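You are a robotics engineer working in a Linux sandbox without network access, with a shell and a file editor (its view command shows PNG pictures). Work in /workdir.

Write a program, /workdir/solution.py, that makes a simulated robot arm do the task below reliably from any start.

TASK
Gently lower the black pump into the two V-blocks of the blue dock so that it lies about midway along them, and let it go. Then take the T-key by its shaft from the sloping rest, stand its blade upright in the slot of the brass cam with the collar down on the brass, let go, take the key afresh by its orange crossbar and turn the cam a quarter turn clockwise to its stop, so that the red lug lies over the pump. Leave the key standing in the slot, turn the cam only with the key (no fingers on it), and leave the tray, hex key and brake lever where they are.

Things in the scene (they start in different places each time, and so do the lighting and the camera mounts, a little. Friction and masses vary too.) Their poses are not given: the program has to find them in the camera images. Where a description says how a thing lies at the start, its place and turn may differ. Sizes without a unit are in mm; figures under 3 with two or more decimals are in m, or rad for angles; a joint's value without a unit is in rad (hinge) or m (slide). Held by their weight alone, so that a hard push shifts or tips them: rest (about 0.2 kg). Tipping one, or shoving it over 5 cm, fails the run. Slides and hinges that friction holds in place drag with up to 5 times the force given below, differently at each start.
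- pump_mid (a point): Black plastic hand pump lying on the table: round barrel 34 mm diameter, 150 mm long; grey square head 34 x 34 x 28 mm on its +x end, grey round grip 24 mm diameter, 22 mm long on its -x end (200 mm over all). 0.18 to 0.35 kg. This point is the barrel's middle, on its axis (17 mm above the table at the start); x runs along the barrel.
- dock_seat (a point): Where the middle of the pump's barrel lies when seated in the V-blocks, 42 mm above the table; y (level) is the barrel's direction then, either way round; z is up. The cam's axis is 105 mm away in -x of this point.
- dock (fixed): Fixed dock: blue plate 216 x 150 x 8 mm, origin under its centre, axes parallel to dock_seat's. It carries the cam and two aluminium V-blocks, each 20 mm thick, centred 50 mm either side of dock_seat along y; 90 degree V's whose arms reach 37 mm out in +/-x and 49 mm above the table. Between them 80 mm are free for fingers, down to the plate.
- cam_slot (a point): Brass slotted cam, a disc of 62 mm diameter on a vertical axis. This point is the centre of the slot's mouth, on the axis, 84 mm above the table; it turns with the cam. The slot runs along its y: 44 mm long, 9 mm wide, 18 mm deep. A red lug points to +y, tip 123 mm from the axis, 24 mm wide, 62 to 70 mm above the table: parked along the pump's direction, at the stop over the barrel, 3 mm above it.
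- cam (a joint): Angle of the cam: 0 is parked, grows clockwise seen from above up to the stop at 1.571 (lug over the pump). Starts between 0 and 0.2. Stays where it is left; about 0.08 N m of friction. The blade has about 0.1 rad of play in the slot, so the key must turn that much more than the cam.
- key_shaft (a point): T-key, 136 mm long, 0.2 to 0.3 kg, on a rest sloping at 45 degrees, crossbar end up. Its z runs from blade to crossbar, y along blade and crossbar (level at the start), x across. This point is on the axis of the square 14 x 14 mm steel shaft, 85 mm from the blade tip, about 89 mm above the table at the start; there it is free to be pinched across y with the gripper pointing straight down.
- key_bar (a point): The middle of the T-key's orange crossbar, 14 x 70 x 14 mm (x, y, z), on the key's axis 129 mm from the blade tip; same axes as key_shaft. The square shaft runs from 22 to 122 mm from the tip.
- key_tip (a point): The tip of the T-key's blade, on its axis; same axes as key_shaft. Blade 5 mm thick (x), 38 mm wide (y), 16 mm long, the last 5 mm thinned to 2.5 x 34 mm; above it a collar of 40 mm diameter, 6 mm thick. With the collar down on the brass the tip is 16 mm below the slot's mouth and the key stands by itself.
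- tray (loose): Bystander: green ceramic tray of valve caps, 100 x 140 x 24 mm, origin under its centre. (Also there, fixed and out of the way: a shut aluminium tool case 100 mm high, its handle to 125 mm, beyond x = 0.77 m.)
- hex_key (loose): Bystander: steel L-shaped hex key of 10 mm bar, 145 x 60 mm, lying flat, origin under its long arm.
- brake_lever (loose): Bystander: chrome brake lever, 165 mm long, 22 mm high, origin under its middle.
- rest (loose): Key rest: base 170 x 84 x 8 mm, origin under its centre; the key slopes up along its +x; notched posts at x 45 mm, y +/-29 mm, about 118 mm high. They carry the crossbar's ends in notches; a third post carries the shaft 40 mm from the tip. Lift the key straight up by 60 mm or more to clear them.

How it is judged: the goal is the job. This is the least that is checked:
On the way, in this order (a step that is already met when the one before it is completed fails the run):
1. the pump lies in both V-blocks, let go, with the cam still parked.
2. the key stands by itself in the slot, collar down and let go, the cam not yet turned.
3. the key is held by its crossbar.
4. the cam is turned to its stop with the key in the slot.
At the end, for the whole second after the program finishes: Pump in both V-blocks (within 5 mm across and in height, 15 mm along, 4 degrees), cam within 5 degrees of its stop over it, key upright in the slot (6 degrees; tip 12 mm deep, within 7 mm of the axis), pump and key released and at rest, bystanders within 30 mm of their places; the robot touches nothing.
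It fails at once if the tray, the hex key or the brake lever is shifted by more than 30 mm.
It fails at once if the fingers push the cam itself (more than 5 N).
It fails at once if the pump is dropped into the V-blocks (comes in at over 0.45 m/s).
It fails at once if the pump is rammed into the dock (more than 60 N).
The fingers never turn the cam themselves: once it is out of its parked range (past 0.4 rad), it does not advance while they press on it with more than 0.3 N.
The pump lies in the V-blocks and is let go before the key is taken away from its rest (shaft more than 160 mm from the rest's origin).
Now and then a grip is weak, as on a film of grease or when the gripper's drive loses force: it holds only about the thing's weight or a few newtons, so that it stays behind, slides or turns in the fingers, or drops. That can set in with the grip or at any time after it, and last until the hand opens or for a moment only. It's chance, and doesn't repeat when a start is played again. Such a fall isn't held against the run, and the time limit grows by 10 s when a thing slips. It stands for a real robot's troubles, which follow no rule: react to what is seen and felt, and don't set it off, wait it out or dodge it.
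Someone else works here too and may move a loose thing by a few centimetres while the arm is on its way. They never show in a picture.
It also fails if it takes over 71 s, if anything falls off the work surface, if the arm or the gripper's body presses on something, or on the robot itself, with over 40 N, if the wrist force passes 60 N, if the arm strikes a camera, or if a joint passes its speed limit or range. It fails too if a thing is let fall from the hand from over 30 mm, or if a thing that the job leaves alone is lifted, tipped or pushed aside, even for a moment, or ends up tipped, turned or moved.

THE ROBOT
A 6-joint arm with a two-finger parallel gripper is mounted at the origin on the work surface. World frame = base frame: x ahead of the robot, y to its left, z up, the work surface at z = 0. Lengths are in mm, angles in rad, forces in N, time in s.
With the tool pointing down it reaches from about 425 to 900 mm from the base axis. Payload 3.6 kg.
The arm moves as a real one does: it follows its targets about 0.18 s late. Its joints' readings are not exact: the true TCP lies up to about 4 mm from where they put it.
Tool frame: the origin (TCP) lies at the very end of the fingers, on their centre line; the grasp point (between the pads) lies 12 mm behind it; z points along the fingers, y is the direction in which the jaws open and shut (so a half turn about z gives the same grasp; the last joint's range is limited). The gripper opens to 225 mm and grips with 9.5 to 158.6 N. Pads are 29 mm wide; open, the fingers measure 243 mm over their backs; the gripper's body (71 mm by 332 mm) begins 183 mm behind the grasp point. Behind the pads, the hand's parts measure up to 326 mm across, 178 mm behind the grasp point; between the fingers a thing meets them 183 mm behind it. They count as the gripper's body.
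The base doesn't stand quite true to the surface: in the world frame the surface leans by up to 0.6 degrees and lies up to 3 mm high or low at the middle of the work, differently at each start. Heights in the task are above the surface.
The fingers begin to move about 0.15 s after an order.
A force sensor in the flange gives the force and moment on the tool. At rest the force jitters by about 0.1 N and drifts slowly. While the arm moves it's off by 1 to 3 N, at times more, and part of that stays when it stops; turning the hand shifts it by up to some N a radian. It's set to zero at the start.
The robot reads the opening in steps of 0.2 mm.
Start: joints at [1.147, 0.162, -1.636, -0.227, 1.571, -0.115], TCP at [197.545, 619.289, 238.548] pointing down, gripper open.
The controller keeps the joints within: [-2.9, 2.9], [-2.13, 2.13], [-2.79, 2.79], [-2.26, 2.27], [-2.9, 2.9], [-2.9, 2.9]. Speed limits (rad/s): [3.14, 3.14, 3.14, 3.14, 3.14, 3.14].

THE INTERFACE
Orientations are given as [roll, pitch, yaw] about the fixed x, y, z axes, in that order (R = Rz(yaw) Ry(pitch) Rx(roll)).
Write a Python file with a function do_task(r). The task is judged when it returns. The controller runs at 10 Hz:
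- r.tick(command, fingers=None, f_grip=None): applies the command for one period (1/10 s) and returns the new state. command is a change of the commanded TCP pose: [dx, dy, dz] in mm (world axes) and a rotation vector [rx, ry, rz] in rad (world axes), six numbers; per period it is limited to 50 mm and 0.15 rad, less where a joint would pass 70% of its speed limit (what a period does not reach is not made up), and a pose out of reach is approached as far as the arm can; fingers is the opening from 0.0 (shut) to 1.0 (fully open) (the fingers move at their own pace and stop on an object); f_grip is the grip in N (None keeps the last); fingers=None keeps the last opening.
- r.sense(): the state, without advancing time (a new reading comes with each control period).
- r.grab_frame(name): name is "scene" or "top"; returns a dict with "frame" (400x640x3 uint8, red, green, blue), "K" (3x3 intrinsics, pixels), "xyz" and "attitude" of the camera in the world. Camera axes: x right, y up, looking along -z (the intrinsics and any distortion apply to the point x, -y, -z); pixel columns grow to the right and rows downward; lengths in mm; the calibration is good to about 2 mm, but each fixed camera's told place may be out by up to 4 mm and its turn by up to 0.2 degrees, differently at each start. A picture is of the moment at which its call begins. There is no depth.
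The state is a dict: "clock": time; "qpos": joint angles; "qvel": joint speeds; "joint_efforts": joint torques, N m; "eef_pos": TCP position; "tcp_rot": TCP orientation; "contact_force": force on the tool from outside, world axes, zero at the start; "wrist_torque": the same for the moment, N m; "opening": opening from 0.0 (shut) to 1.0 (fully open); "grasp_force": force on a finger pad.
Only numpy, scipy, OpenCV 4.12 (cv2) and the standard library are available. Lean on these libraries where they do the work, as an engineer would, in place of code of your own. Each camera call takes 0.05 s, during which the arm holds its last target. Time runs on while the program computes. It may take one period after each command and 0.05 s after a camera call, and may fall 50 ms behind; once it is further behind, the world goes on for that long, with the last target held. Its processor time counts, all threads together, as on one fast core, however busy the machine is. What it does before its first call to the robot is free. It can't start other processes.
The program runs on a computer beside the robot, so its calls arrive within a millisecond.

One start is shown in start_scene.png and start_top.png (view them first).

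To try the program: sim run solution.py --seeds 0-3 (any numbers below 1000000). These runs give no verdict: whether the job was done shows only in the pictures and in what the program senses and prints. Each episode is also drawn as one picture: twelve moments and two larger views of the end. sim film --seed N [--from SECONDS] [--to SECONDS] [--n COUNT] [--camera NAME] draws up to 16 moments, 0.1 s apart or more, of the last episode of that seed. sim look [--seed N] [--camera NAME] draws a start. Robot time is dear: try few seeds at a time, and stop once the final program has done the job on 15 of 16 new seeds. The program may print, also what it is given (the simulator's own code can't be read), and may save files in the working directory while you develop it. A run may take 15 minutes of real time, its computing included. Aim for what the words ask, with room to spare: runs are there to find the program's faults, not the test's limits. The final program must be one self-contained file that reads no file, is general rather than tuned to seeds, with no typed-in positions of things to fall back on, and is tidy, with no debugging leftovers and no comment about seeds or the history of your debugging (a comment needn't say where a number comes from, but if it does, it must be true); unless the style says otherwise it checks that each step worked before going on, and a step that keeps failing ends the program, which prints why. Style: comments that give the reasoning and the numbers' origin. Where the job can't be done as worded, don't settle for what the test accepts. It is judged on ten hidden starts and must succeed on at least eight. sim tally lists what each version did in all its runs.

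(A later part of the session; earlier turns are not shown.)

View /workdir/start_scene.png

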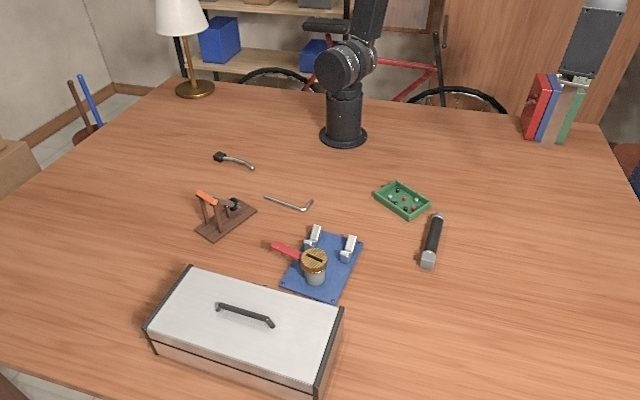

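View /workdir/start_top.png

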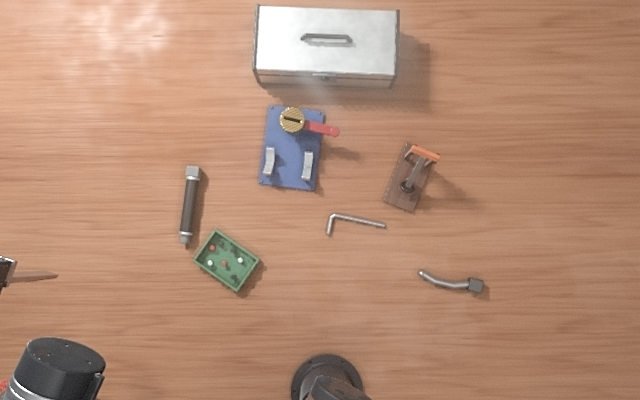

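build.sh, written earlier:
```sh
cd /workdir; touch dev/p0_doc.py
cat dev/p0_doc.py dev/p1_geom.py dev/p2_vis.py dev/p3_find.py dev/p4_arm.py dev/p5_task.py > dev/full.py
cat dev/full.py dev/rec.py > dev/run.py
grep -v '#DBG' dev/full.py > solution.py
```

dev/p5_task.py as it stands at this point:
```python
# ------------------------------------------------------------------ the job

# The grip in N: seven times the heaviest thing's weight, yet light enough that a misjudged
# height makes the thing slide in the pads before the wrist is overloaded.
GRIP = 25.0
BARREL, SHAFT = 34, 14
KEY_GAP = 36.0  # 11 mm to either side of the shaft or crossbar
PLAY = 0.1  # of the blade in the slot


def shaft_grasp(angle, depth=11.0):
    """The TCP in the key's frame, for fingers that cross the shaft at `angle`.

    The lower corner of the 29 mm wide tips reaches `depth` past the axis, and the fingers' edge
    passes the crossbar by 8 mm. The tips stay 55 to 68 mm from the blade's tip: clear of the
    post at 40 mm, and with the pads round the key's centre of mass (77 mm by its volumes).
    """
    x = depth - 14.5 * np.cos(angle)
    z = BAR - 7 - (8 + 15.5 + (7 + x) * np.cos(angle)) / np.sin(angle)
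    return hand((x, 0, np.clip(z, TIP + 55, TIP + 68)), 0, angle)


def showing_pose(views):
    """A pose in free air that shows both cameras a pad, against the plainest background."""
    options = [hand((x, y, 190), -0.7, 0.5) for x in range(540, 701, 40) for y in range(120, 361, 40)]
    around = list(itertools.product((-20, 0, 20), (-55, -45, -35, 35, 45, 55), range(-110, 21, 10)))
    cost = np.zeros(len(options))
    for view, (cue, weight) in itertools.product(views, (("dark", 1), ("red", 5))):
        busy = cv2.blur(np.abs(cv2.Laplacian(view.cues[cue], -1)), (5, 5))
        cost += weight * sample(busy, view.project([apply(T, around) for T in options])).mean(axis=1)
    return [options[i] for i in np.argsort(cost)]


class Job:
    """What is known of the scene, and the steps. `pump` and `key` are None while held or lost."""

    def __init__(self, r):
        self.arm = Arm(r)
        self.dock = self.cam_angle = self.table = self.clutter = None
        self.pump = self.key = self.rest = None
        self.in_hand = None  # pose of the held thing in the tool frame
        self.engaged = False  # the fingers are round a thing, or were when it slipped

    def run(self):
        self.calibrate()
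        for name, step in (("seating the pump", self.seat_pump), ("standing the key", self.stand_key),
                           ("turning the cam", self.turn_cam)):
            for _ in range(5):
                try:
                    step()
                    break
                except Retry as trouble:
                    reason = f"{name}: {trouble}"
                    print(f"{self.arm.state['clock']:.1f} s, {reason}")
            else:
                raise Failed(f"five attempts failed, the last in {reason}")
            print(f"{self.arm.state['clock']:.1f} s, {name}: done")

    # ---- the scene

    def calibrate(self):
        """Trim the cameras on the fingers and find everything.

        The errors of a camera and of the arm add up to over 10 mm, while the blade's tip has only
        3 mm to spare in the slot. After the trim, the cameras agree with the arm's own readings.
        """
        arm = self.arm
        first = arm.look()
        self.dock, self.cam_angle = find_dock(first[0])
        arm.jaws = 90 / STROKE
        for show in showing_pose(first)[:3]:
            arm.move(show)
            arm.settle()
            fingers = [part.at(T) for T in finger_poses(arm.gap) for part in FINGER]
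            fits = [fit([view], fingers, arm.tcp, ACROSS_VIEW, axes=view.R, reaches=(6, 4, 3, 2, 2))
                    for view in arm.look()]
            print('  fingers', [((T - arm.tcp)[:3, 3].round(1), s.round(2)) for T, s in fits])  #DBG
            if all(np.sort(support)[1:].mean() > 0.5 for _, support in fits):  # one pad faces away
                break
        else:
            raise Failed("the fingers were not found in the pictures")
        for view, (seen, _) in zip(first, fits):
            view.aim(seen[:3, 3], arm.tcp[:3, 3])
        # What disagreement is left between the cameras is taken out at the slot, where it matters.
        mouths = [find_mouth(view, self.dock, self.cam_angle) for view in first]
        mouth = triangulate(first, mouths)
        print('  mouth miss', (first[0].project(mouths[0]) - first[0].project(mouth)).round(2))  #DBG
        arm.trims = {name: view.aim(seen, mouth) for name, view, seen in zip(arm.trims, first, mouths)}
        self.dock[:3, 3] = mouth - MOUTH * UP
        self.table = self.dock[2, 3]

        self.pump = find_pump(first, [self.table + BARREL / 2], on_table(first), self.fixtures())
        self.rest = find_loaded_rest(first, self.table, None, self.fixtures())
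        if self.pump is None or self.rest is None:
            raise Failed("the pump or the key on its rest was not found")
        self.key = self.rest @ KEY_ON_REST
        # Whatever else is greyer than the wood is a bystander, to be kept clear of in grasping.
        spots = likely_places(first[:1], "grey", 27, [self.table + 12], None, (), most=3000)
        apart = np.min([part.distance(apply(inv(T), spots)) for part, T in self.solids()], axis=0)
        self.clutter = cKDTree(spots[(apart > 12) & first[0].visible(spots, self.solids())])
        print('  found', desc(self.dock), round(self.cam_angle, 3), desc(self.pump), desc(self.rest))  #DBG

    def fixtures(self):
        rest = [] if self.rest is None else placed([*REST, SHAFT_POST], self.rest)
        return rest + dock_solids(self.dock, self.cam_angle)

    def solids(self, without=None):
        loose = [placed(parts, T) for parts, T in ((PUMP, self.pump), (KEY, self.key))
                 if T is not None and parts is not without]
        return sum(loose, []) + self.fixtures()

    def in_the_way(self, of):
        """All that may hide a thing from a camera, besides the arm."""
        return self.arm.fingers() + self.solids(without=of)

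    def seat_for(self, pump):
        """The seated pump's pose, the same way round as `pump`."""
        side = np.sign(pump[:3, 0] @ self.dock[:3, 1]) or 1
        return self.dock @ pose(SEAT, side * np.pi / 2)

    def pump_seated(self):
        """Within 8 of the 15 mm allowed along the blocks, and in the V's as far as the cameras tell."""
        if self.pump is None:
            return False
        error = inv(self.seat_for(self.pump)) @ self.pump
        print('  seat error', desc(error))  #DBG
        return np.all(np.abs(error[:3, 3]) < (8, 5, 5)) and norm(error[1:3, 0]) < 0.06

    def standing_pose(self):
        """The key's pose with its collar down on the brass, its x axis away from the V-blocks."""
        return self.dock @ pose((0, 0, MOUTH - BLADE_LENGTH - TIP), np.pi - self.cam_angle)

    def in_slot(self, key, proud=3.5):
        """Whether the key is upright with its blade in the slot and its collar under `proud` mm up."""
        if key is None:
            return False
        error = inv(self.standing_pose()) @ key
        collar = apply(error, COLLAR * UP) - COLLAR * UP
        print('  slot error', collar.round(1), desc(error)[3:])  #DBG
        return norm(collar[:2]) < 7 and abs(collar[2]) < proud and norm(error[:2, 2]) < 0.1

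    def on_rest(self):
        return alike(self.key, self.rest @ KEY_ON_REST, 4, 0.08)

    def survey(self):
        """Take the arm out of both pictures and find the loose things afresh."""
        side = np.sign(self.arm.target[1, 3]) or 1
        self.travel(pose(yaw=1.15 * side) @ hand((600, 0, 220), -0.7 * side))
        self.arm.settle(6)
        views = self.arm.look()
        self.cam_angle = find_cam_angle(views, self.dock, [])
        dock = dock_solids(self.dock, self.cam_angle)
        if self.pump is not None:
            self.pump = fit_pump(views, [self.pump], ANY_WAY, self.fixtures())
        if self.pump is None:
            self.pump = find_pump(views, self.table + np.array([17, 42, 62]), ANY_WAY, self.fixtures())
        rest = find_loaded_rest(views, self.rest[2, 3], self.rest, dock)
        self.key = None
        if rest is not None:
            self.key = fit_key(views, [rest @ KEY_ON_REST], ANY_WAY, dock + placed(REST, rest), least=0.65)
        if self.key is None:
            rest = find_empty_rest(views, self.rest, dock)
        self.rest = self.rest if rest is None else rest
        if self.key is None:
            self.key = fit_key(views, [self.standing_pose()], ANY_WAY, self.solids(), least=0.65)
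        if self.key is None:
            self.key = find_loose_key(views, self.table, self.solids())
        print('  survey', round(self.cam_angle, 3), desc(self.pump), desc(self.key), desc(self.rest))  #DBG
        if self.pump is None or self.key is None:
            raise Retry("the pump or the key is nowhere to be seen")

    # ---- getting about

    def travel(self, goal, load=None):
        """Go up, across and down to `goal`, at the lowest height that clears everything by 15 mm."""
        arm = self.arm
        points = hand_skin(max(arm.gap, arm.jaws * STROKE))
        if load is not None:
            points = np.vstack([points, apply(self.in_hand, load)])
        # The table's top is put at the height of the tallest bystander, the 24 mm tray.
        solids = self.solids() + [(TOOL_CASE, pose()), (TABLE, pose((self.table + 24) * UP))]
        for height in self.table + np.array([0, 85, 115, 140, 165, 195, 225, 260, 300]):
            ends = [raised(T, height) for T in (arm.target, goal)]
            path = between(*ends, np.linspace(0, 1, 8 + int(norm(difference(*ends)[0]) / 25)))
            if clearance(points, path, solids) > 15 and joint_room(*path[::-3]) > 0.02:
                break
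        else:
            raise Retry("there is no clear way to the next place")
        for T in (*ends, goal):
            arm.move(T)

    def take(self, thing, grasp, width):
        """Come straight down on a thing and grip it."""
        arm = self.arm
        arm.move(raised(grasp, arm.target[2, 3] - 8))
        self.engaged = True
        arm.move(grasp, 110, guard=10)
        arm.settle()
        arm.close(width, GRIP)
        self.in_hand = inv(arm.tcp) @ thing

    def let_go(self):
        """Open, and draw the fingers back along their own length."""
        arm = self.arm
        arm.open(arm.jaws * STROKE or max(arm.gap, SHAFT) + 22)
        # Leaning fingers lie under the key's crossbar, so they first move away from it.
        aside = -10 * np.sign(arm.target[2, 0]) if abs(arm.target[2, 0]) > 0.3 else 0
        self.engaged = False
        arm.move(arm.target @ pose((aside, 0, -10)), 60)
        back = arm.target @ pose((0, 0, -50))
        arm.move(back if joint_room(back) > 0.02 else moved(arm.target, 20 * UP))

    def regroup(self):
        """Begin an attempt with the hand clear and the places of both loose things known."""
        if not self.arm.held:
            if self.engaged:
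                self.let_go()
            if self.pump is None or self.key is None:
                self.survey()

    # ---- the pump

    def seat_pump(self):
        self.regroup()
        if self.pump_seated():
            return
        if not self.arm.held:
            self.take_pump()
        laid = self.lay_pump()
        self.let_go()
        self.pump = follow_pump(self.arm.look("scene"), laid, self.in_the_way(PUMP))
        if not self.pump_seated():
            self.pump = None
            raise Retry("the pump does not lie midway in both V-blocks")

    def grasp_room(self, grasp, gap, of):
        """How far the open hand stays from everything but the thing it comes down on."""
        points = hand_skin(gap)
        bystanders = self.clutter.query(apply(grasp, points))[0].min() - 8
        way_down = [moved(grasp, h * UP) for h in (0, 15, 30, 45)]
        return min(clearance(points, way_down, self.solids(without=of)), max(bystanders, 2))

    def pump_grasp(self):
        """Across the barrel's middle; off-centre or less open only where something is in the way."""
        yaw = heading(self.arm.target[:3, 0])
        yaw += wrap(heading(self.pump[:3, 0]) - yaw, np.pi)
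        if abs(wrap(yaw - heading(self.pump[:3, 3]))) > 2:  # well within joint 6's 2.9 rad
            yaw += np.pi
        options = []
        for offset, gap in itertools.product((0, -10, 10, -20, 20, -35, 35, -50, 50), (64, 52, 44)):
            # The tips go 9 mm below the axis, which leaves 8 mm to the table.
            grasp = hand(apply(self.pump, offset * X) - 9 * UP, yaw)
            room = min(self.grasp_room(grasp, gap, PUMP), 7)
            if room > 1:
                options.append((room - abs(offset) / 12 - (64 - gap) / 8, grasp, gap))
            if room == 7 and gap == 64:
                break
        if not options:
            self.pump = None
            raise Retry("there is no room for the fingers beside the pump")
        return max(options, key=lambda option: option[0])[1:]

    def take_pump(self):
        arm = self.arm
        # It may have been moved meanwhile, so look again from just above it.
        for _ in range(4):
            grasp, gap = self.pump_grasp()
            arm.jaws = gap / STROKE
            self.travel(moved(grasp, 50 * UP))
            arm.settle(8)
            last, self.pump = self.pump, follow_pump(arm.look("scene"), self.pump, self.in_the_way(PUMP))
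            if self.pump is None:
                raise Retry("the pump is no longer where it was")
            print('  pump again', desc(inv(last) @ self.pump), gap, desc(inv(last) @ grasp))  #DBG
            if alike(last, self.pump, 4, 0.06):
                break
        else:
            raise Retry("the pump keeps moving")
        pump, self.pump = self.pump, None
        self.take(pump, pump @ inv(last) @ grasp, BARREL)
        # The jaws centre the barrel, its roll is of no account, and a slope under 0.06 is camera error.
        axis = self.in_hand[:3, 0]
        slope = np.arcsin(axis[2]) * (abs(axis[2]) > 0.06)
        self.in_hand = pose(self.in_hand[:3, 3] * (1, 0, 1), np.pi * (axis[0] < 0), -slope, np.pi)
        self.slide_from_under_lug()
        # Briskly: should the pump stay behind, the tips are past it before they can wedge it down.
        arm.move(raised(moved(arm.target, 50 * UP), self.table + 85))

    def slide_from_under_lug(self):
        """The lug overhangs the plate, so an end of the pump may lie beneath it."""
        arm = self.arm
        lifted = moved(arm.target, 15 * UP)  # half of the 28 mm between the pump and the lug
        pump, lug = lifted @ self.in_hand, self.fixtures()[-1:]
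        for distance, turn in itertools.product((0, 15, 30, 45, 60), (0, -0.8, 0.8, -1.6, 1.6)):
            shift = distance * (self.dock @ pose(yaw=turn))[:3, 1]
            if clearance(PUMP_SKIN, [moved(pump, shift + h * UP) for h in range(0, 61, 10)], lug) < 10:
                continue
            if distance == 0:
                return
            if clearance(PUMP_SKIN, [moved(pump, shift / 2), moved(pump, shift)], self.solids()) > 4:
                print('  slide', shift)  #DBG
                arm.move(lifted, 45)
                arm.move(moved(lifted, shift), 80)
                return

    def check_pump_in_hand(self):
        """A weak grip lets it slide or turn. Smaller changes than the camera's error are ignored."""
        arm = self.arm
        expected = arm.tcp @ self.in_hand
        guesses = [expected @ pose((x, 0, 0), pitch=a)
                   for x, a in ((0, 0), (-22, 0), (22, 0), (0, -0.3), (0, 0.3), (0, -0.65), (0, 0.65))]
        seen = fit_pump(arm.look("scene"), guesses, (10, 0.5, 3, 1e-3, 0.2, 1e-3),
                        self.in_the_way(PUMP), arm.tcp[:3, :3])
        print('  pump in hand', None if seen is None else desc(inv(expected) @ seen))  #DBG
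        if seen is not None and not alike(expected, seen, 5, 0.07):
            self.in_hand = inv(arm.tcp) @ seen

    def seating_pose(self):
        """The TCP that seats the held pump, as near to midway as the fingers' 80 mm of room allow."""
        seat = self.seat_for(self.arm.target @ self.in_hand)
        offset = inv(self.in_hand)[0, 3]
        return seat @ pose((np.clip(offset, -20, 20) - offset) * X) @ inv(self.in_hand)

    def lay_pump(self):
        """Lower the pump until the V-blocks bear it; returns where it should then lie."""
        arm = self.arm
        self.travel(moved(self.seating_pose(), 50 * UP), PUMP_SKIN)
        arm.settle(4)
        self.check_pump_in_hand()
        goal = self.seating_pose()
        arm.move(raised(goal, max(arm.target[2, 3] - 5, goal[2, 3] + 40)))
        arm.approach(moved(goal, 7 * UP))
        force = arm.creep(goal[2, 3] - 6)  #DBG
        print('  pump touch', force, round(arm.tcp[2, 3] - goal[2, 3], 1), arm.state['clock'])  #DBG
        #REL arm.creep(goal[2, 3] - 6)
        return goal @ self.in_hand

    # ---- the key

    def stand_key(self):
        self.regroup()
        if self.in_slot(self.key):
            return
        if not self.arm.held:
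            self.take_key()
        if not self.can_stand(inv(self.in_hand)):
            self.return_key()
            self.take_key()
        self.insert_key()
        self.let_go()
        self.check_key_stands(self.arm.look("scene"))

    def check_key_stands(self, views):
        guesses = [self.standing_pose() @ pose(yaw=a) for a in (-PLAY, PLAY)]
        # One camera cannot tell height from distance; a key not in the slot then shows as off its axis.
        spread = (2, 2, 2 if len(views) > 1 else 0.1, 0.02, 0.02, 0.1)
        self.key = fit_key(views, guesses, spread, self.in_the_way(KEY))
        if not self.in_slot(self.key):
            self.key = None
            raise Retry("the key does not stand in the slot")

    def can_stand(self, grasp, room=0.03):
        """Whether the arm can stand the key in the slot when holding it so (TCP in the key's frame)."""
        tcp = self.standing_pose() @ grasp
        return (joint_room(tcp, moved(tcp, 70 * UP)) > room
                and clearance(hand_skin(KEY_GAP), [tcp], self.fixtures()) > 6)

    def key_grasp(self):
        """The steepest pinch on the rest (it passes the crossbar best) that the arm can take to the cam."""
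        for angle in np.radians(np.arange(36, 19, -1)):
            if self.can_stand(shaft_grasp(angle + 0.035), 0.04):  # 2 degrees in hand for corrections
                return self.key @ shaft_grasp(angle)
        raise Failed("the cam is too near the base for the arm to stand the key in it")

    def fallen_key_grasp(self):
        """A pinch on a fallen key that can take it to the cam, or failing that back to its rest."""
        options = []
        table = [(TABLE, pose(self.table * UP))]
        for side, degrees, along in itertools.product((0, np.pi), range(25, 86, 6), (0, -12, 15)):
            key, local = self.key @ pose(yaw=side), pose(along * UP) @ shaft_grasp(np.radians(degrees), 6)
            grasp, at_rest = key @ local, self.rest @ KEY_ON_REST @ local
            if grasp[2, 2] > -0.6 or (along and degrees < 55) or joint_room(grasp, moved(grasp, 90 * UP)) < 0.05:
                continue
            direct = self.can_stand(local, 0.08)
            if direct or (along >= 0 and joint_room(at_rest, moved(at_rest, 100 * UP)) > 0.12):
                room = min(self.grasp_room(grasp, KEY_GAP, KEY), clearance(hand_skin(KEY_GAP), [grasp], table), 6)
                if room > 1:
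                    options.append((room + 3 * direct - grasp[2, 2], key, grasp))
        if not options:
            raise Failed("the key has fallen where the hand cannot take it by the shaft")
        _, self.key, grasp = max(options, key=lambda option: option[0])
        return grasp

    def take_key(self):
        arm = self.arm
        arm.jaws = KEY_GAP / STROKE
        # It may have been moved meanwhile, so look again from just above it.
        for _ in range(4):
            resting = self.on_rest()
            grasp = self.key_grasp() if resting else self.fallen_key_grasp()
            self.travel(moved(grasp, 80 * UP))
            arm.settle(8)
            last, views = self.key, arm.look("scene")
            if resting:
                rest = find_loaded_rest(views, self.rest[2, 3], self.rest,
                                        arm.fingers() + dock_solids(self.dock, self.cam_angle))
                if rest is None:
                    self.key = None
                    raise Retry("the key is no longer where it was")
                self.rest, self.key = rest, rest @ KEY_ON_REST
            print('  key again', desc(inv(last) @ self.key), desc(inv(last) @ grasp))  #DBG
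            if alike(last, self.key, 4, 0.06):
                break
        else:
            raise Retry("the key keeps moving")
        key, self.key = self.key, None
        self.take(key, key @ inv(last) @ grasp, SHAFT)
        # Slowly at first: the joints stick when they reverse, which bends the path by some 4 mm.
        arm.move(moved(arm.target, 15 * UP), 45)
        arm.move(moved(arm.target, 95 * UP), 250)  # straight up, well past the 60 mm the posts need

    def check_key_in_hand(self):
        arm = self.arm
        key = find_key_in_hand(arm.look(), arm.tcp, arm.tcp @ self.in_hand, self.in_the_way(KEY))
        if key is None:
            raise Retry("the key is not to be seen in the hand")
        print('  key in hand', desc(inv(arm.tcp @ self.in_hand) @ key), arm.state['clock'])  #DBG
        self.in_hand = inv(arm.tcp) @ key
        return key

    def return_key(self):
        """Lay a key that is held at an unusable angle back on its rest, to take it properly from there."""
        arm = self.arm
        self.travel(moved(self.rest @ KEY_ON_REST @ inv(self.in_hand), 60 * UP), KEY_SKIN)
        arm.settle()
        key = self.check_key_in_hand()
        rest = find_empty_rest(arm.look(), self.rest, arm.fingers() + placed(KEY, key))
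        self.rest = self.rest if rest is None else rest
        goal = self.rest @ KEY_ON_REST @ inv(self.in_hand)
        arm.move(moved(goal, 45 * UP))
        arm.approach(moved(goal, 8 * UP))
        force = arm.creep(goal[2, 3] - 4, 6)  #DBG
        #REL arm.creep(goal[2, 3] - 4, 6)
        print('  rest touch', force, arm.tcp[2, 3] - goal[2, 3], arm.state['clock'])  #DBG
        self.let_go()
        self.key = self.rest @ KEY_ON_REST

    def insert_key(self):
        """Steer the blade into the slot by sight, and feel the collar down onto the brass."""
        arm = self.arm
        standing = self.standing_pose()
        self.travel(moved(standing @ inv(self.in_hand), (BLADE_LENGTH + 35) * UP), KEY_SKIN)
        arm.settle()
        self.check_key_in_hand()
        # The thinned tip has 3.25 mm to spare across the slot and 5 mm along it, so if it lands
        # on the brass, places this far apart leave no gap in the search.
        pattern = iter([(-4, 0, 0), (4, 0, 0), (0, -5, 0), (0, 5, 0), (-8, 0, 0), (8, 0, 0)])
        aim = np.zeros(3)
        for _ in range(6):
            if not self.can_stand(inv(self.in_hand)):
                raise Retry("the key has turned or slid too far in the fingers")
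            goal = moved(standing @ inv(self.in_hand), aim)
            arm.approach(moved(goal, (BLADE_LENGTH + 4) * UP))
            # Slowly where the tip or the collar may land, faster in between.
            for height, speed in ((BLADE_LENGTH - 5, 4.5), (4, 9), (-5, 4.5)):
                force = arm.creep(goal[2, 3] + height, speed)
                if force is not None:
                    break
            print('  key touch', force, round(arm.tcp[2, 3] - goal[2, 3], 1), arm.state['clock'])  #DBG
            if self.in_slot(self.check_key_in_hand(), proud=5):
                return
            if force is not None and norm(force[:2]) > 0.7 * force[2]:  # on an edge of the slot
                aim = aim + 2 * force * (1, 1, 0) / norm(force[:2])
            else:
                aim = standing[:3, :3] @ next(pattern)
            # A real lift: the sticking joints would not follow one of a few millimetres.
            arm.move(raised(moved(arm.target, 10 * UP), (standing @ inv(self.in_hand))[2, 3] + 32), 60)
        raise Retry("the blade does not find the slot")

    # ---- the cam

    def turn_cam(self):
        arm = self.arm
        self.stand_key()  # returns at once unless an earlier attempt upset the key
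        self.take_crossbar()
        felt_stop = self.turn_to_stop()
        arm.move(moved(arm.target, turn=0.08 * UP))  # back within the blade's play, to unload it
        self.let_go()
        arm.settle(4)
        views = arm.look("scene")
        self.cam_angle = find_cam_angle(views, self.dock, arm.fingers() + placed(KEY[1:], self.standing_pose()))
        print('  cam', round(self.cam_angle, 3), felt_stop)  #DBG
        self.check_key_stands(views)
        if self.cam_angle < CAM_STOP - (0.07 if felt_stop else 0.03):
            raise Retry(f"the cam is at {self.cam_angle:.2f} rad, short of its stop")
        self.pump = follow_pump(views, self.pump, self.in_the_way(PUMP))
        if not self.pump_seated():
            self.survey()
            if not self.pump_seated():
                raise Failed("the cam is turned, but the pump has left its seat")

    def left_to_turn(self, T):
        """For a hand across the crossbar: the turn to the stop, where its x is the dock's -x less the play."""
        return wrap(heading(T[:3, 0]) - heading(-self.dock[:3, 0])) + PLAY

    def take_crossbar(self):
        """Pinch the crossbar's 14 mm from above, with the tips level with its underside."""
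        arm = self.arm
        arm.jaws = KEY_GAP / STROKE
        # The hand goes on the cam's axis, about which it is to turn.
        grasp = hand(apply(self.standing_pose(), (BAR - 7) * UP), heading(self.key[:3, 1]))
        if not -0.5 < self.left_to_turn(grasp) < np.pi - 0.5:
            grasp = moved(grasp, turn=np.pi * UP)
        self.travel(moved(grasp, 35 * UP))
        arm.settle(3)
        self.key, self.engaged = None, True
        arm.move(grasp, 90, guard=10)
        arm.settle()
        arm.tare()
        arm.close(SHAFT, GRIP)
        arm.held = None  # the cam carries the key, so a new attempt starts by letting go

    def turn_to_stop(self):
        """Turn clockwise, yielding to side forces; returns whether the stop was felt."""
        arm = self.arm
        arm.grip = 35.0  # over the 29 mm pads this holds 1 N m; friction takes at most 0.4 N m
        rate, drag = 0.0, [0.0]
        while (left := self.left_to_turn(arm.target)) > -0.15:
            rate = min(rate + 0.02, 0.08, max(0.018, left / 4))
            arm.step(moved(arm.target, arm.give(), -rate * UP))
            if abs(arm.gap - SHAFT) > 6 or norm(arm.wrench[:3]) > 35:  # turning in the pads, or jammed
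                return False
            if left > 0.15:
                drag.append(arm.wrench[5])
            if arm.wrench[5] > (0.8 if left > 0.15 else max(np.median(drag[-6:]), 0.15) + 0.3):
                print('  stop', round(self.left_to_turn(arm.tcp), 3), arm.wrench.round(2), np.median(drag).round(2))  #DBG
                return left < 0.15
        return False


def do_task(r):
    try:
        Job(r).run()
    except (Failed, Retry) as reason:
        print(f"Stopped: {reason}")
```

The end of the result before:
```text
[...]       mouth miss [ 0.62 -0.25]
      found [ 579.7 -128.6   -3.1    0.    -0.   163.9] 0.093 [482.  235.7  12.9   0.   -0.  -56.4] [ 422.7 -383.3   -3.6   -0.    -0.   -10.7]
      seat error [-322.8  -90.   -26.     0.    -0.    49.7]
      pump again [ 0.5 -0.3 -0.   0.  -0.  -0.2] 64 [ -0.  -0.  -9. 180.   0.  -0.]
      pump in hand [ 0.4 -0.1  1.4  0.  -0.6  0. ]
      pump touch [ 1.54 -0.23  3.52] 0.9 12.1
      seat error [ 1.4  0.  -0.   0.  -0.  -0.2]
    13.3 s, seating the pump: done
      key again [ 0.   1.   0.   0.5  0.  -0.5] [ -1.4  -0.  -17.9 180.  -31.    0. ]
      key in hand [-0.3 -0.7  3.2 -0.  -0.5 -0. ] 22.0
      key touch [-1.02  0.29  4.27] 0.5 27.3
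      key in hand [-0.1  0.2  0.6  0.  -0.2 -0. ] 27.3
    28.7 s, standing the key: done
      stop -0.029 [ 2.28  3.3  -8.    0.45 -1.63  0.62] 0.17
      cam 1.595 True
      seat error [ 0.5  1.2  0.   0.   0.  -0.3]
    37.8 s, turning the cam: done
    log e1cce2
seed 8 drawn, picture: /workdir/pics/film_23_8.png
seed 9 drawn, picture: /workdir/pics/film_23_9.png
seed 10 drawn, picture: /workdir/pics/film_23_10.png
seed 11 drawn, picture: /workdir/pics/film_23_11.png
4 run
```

```bash
cd /workdir; sed -i 's/self.rest @ KEY_ON_REST, 4, 0.08)/self.rest @ KEY_ON_REST, 5, 0.11)/' dev/p5_task.py
cat > dev/inject.py <<'E'

_tick=_Rec.tick
def _t(s,c,f=None,g=None):
    h=_hl.md5(np.array(s.pics[0][1]['xyz']).tobytes()).hexdigest()[:6]
    if f==0 and getattr(s,'f',1)!=0: s.n=getattr(s,'n',0)+1; s.k=0
    s.f=f; s.k=getattr(s,'k',0)+1
    w,k=PLAN[h]
    if f==0 and s.k==k and abs(s.last['opening']*225-w)<2 and not hasattr(s,'left'): s.left=4; print('  INJECT',s.last['clock'],s.last['eef_pos'])
    if getattr(s,'left',0)>0: s.left-=1; f=(w+3)/225
    return _tick(s,c,f,g)
_Rec.tick=_t
E
sh dev/build.sh; (cat dev/run.py dev/inject.py; echo "PLAN={'a47ad8':(14,27),'6d4816':(14,38),'65dcec':(34,20),'47aa24':(14,15)}") > dev/inj.py; sim run dev/inj.py --seeds 0-3 > dev/out.txt;  grep -v -e 'slot error' -e fingers.*array -e mouth dev/out.txt | cut -c1-190
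```

```text
seed 0: ran (63.08 s, 0.68 s of it while the program computed)
  peaks (forces smoothed over 0.04 s; joint_speed as a share of its limit): {'wrist_N': 12.63, 'joint_speed': 0.45}
  printed:
        merit (3, 1, 1, 1, 1) [0.73 0.9  0.72 0.91] [0.99 0.83 0.82 0.92 0.81]
        merit (2, 0, 0, 2, 1, 1, 0) [0.88 0.88 0.73 0.53 0.53 0.49] [0.88 0.58 0.75 0.94 0.8  0.86 0.48]
      found [636.6  34.8   0.5  -0.   -0.  163.2] 0.095 [ 544.5 -248.2   15.6   -0.     0.   -83.7] [535.2 413.8   2.2   0.   -0.    3.9]
      seat error [297.5  98.8 -26.9   0.    0.   23.2]
        merit (3, 1, 1, 1, 1) [0.91 0.89] [1.   0.73 0.73 1.   0.92]
      pump again [-1.4 -0.2 -0.  -0.   0.   0.3] 64 [   0.    0.   -9. -180.   -0.   -0.]
        merit (3, 1, 1, 1, 1) [0.68 0.63 0.55 0.67 0.68 0.48 0.45] [1.   0.28 0.44 0.53 0.5 ]
      pump in hand [ 0.8 -0.1  1.2  0.   0.3  0. ]
      pump touch [ 1.62 -1.07  5.72] 0.1 12.7667
        merit (3, 1, 1, 1, 1) [0.83 0.82] [0.98 0.78 0.39 0.76 0.92]
      seat error [-0.6 -0.  -0.   0.   0.   0.4]
    14.0 s, seating the pump: done
        merit (2, 0, 0, 2, 1, 1, 0) [0.87 0.87 0.81 0.86] [0.85 0.66 0.91 0.96 0.69 0.93 0.  ]
      key again [-0.1  1.  -0.1  0.4  0.  -0.4] [ -0.7   0.  -17.  180.  -36.    0. ]
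      INJECT 20.7667 [557.08 340.57 192.01]
    21.5 s, standing the key: it slipped out of the fingers
        merit (3, 1, 1, 1, 1) [0.86] [0.97 0.69 0.63 0.8  0.96]
        merit (2, 0, 0, 2, 1, 1, 0) [0.39 0.4  0.3  0.39] [0.82 0.78 0.62 0.03 0.27 0.41 0.13]
        merit (4, 1, 1) [0.76 0.77 0.76 0.78 0.77] [0.82 0.69 0.69]
        merit (3, 2, 1, 0) [0.42] [0.28 0.47 0.71 0.  ]
        merit (3, 2, 1, 0) [0.84 0.63 0.86 0.62] [0.83 0.87 0.94 0.8 ]
      survey 0.103 [ 536.    65.3   42.5   -4.9    0.1 -106.3] [649.6 221.1  15.8 169.   84.3 145.3] [537.1 412.7   2.2  -0.   -0.    3.8]
      key again [ 0. -0. -0.  0.  0. -0.] [  4.7  -0.   -2.  180.  -85.    0. ]
        merit (3, 2, 1, 0) [0.9] [0.86 0.98 0.83 0.71]
      key in hand [-0.4  2.2  1.9 -0.   0.3 -0. ] 33.425
        merit (4, 1, 1) [0.82 0.44 0.8  0.82 0.83] [0.84 0.76 0.86]
      rest touch [-1.7   0.11  3.72] 2.4730871160366235 36.425
        merit (2, 0, 0, 2, 1, 1, 0) [0.87 0.86 0.86 0.86] [0.78 0.68 0.96 0.96 0.79 0.93 0.12]
      key again [-0.   0.9 -0.   0.3  0.  -0.3] [ -0.7  -0.  -17.  180.  -36.    0. ]
        merit (3, 2, 1, 0) [0.75] [0.77 0.67 0.86 0.74]
      key in hand [-2.3  0.2  2.3  0.   0.3 -0. ] 46.175
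      key touch [-1.17  0.58  4.92] 2.0 51.175
        merit (3, 2, 1, 0) [0.84] [0.85 0.82 0.85 0.  ]
      key in hand [ 0.1 -0.6 -1.3  0.   0.   0. ] 51.175
        merit (3, 2, 1, 0) [0.89 0.91] [0.88 0.93 0.97 0.  ]
    52.6 s, standing the key: done
      stop -0.04 [ 8.12 -9.17 -8.33  0.26 -1.33  0.93] 0.32
      cam 1.597 True
        merit (3, 2, 1, 0) [0.9 0.9] [0.89 0.93 0.91 0.  ]
        merit (3, 1, 1, 1, 1) [0.29 0.6 ] [0.84 0.16 0.35 0.76 0.38]
      seat error [ 0.3  1.  -0.1 -4.9  0.1  0.6]
    61.7 s, turning the cam: done
    log a47ad8
seed 1: ran (23.33 s, 0.73 s of it while the program computed)
  peaks (forces smoothed over 0.04 s; joint_speed as a share of its limit): {'wrist_N': 10.8, 'joint_speed': 0.52}
  printed:
        merit (3, 1, 1, 1, 1) [0.68 0.91 0.56 0.73] [1.   0.98 0.94 0.7  0.76]
        merit (2, 0, 0, 2, 1, 1, 0) [0.78 0.78 0.78 0.5  0.56 0.53] [0.84 0.89 0.29 0.76 0.73 0.77 0.87]
      found [ 704.2  -23.7   -3.7   -0.     0.  -164.4] 0.066 [ 630.7 -272.3   13.7   -0.    -0.   -79.5] [635.2 197.8  -3.6  -0.    0.  -30.9]
      seat error [219.7 -32.6 -24.6  -0.   -0.   -5. ]
        merit (3, 1, 1, 1, 1) [0.9 0.9] [1.   1.   0.9  0.65 0.73]
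      pump again [-0.8  0.  -0.   0.   0.  -0.1] 64 [  -0.    0.   -9. -180.    0.    0.]
        merit (3, 1, 1, 1, 1) [0.92 0.51 0.52 0.93 0.94 0.32 0.3 ] [0.95 1.   1.   0.94 0.78]
      pump in hand [ 0.1 -0.   1.5 -0.   0.6 -0. ]
      pump touch [-2.73  0.48  5.67] 0.7 12.075
        merit (3, 1, 1, 1, 1) [0.94 0.95] [1.   0.97 0.97 0.88 0.83]
      seat error [ 0.4 -1.8  0.   0.   0.   0.3]
    13.3 s, seating the pump: done
        merit (2, 0, 0, 2, 1, 1, 0) [0.71 0.86 0.86 0.86] [0.99 0.88 0.27 0.94 0.57 0.76 0.5 ]
      key again [ 0.1  0.3  0.1 -0.2  0.   0.2] [ -0.7  -0.  -17.  180.  -36.    0. ]
      INJECT 20.575 [704.72 -21.07 188.9 ]
        merit (3, 2, 1, 0) [0.36] [0.15 0.53 0.66 0.84]
        merit (3, 2, 1, 0) [0.29 0.43 0.36] [0.4  0.42 0.52 0.66]
    21.1 s, standing the key: the key is not to be seen in the hand
        merit (3, 2, 1, 0) [0.28] [0.15 0.39 0.43 0.94]
        merit (3, 2, 1, 0) [0.29 0.45 0.28] [0.45 0.4  0.58 0.89]
    21.1 s, standing the key: the key is not to be seen in the hand
        merit (3, 2, 1, 0) [0.27] [0.15 0.31 0.56 0.65]
        merit (3, 2, 1, 0) [0.29 0.39 0.27] [0.42 0.3  0.52 0.71]
    21.1 s, standing the key: the key is not to be seen in the hand
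        merit (3, 2, 1, 0) [0.32] [0.16 0.41 0.61 0.8 ]
        merit (3, 2, 1, 0) [0.32 0.43 0.32] [0.36 0.49 0.52 0.68]
    21.1 s, standing the key: the key is not to be seen in the hand
        merit (3, 2, 1, 0) [0.29] [0.15 0.31 0.64 0.7 ]
        merit (3, 2, 1, 0) [0.31 0.47 0.29] [0.45 0.44 0.56 0.87]
    21.1 s, standing the key: the key is not to be seen in the hand
    Stopped: five attempts failed, the last in standing the key: the key is not to be seen in the hand
    log 6d4816
seed 2: ran (54.01 s, 0.61 s of it while the program computed)
  peaks (forces smoothed over 0.04 s; joint_speed as a share of its limit): {'wrist_N': 21.35, 'joint_speed': 0.53}; upsets: ['pump was moved 19 mm at 4.9 s']
  printed:
        merit (3, 1, 1, 1, 1) [0.92 0.72 0.58 0.52] [0.99 0.77 0.93 0.81 1.  ]
        merit (2, 0, 0, 2, 1, 1, 0) [0.85 0.85 0.83 0.45 0.56 0.53] [0.85 0.74 0.45 0.84 0.81 0.91 0.69]
      found [627.   14.1  -3.7  -0.   -0.  166. ] 0.126 [ 664.1 -263.4   10.6   -0.    -0.   105.7] [545.1 236.6  -3.3  -0.   -0.  -39.3]
      seat error [-260.2 -208.3  -27.7   -0.    -0.    29.8]
        merit (3, 1, 1, 1, 1) [0.9  0.92] [0.99 0.67 1.   0.8  1.  ]
      pump again [-12.5 -14.    0.   -0.   -0.    0.3] 64 [  -0.    0.   -9.  180.   -0. -180.]
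        merit (3, 1, 1, 1, 1) [0.9 0.9] [1.   0.66 0.94 0.67 1.  ]
      pump again [-0.  -0.   0.  -0.  -0.  -0.2] 64 [  -0.    0.   -9.  180.   -0. -180.]
      INJECT 9.3417 [ 675.21 -261.3   114.16]
    10.0 s, seating the pump: it slipped out of the fingers
        merit (3, 1, 1, 1, 1) [0.91 0.71 0.54 0.54] [1.   0.7  0.94 0.79 0.96]
        merit (2, 0, 0, 2, 1, 1, 0) [0.65 0.84 0.83 0.82] [0.84 0.72 0.45 0.8  0.83 0.91 0.77]
        merit (3, 2, 1, 0) [0.81] [0.75 0.85 0.91 0.81]
      survey 0.12 [ 641.1 -194.    10.8   -1.4   -0.9   97.2] [556.2 227.9  86.1   1.   45.  -38. ] [545.2 236.6  -3.5  -0.   -0.  -39.2]
      seat error [-198.5 -169.1  -27.5   -1.4   -0.9   21.2]
        merit (3, 1, 1, 1, 1) [0.9  0.89] [0.98 0.65 1.   0.71 1.  ]
      pump again [ 0.7  0.1 -0.  -0.   0.  -0.1] 64 [  -0.1    0.2   -9.  -178.6    0.9    0. ]
        merit (3, 1, 1, 1, 1) [0.72 0.61 0.56 0.74 0.71 0.31 0.41] [0.98 0.68 0.33 0.54 0.67]
      pump in hand [ 0.1  0.1 -0.  -0.  -0.4 -0. ]
      pump touch [-13.02  -0.94  19.53] -1.1 26.3083
        merit (3, 1, 1, 1, 1) [0.51 0.86] [0.98 0.69 0.77 0.81 0.83]
      seat error [ 0.7  0.3 -0.  -0.  -0.  -0.7]
    27.5 s, seating the pump: done
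        merit (2, 0, 0, 2, 1, 1, 0) [0.76 0.77 0.76 0.78] [0.88 0.66 0.64 0.54 0.89 0.96 0.5 ]
      key again [ 0.4  0.6 -0.4 -0.8 -0.  -0.2] [ -0.9   0.  -17.  180.  -35.    0. ]
        merit (3, 2, 1, 0) [0.81] [0.8  0.8  0.82 0.89]
      key in hand [-2.3 -0.2  2.5  0.   0.2  0. ] 37.1083
      key touch [-0.78  0.44  5.33] 1.6 42.2083
        merit (3, 2, 1, 0) [0.89] [0.95 0.82 0.85 0.  ]
      key in hand [-0.1 -0.6 -0.7  0.1  0.3 -0. ] 42.2083
        merit (3, 2, 1, 0) [0.85 0.85] [0.87 0.85 0.83 0.  ]
    43.6 s, standing the key: done
      stop -0.029 [ 2.22  0.92 -7.16  0.79 -2.37  0.57] 0.18
      cam 1.583 True
        merit (3, 2, 1, 0) [0.85 0.82] [0.8  0.92 0.83 0.  ]
        merit (3, 1, 1, 1, 1) [0.34 0.7 ] [0.91 0.72 0.13 0.4  0.92]
      seat error [ 1.  -0.7 -0.  -0.  -0.   0.2]
    52.7 s, turning the cam: done
    log 65dcec
seed 3: ran (49.44 s, 0.44 s of it while the program computed)
  peaks (forces smoothed over 0.04 s; joint_speed as a share of its limit): {'wrist_N': 24.99, 'joint_speed': 0.39}; upsets: ['pump was moved 25 mm at 4.7 s']
  printed:
        merit (3, 1, 1, 1, 1) [0.93 0.64 0.92 0.63] [0.96 0.77 0.97 0.84 1.  ]
        merit (2, 0, 0, 2, 1, 1, 0) [0.82 0.82 0.82 0.4  0.43 0.45] [0.74 0.68 0.33 0.88 0.82 0.9  0.68]
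      found [ 563.3   -7.6   -2.3    0.     0.  -177.1] 0.129 [ 607.2 -262.8   14.3   -0.    -0.    72.7] [550.1 272.2  -3.2  -0.   -0.  -26.9]
      seat error [-257.1 -135.9  -25.4   -0.    -0.   -20.2]
        merit (3, 1, 1, 1, 1) [0.72 0.42] [0.88 0.79 0.1  0.5  1.  ]
      pump again [17.  19.  -0.   0.   0.   0.6] 64 [  -0.    0.   -9.  180.   -0. -180.]
        merit (3, 1, 1, 1, 1) [0.88 0.9 ] [0.88 0.86 1.   0.8  1.  ]
      pump again [ 0.2 -0.2 -0.   0.  -0.   0.6] 64 [  -0.   -0.   -9. -180.   -0.  180.]
        merit (3, 1, 1, 1, 1) [0.81 0.54 0.82 0.79 0.82 0.33 0.34] [1.   0.57 0.64 0.67 0.83]
      pump in hand [ 2.1  0.   0.6  0.   0.9 -0. ]
      pump touch [2.59 0.35 4.22] -0.1 14.8583
        merit (3, 1, 1, 1, 1) [0.88 0.89] [0.9  0.71 1.   0.83 1.  ]
      seat error [ 1.7 -2.3 -0.   0.  -0.  -0.2]
    16.1 s, seating the pump: done
        merit (2, 0, 0, 2, 1, 1, 0) [0.77 0.78 0.76 0.76] [0.64 0.52 0.42 0.82 0.79 0.94 0.25]
      key again [-0.  -1.2 -0.   0.9  0.  -0.9] [ -2.    0.  -26.8 180.  -26.    0. ]
      INJECT 21.0583 [543.41 274.79  94.35]
    21.8 s, standing the key: it slipped out of the fingers
        merit (3, 1, 1, 1, 1) [0.9] [0.94 0.82 0.96 0.88 0.83]
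        merit (2, 0, 0, 2, 1, 1, 0) [0.81 0.8  0.81 0.81] [0.75 0.55 0.35 0.86 0.76 0.9  0.74]
        merit (3, 2, 1, 0) [0.87] [0.91 0.78 0.93 0.78]
      survey 0.135 [459.2 -11.5  38.5  -2.7  -0.   92.7] [565.  263.7  86.1   0.1  44.7 -27. ] [552.2 269.2  -2.9  -0.   -0.  -27.7]
        merit (2, 0, 0, 2, 1, 1, 0) [0.76 0.76 0.74 0.78] [0.66 0.67 0.35 0.82 0.71 1.   0.38]
      key again [ 0.  -2.   0.1  1.3  0.3 -1.5] [ -2.    0.  -26.8 180.  -26.    0. ]
        merit (3, 2, 1, 0) [0.79] [0.85 0.72 0.75 0.73]
      key in hand [-1.5 -0.7  2.6 -0.1 -0.8  0. ] 32.7417
      key touch [-1.23  0.05  5.35] 1.5 37.8417
        merit (3, 2, 1, 0) [0.85] [0.88 0.81 0.87 0.  ]
      key in hand [-0.5  0.   0.3 -0.  -0.2  0. ] 37.8417
        merit (3, 2, 1, 0) [0.81 0.78] [0.7  0.92 0.94 0.  ]
    39.2 s, standing the key: done
      stop -0.033 [-1.75  1.38 25.49  1.38  0.87  0.66] 0.26
      cam 1.592 True
        merit (3, 2, 1, 0) [0.86 0.86] [0.88 0.96 0.64 0.  ]
        merit (3, 1, 1, 1, 1) [0.54 0.86] [0.92 0.73 0.93 0.75 0.82]
      seat error [ 1.5 -0.6 -1.3 -2.7 -0.   0.1]
    48.1 s, turning the cam: done
    log 47aa24
seed 0 drawn, picture: /workdir/pics/film_27_0.png
seed 1 drawn, picture: /workdir/pics/film_27_1.png
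seed 2 drawn, picture: /workdir/pics/film_27_2.png
seed 3 drawn, picture: /workdir/pics/film_27_3.png
4 run
```

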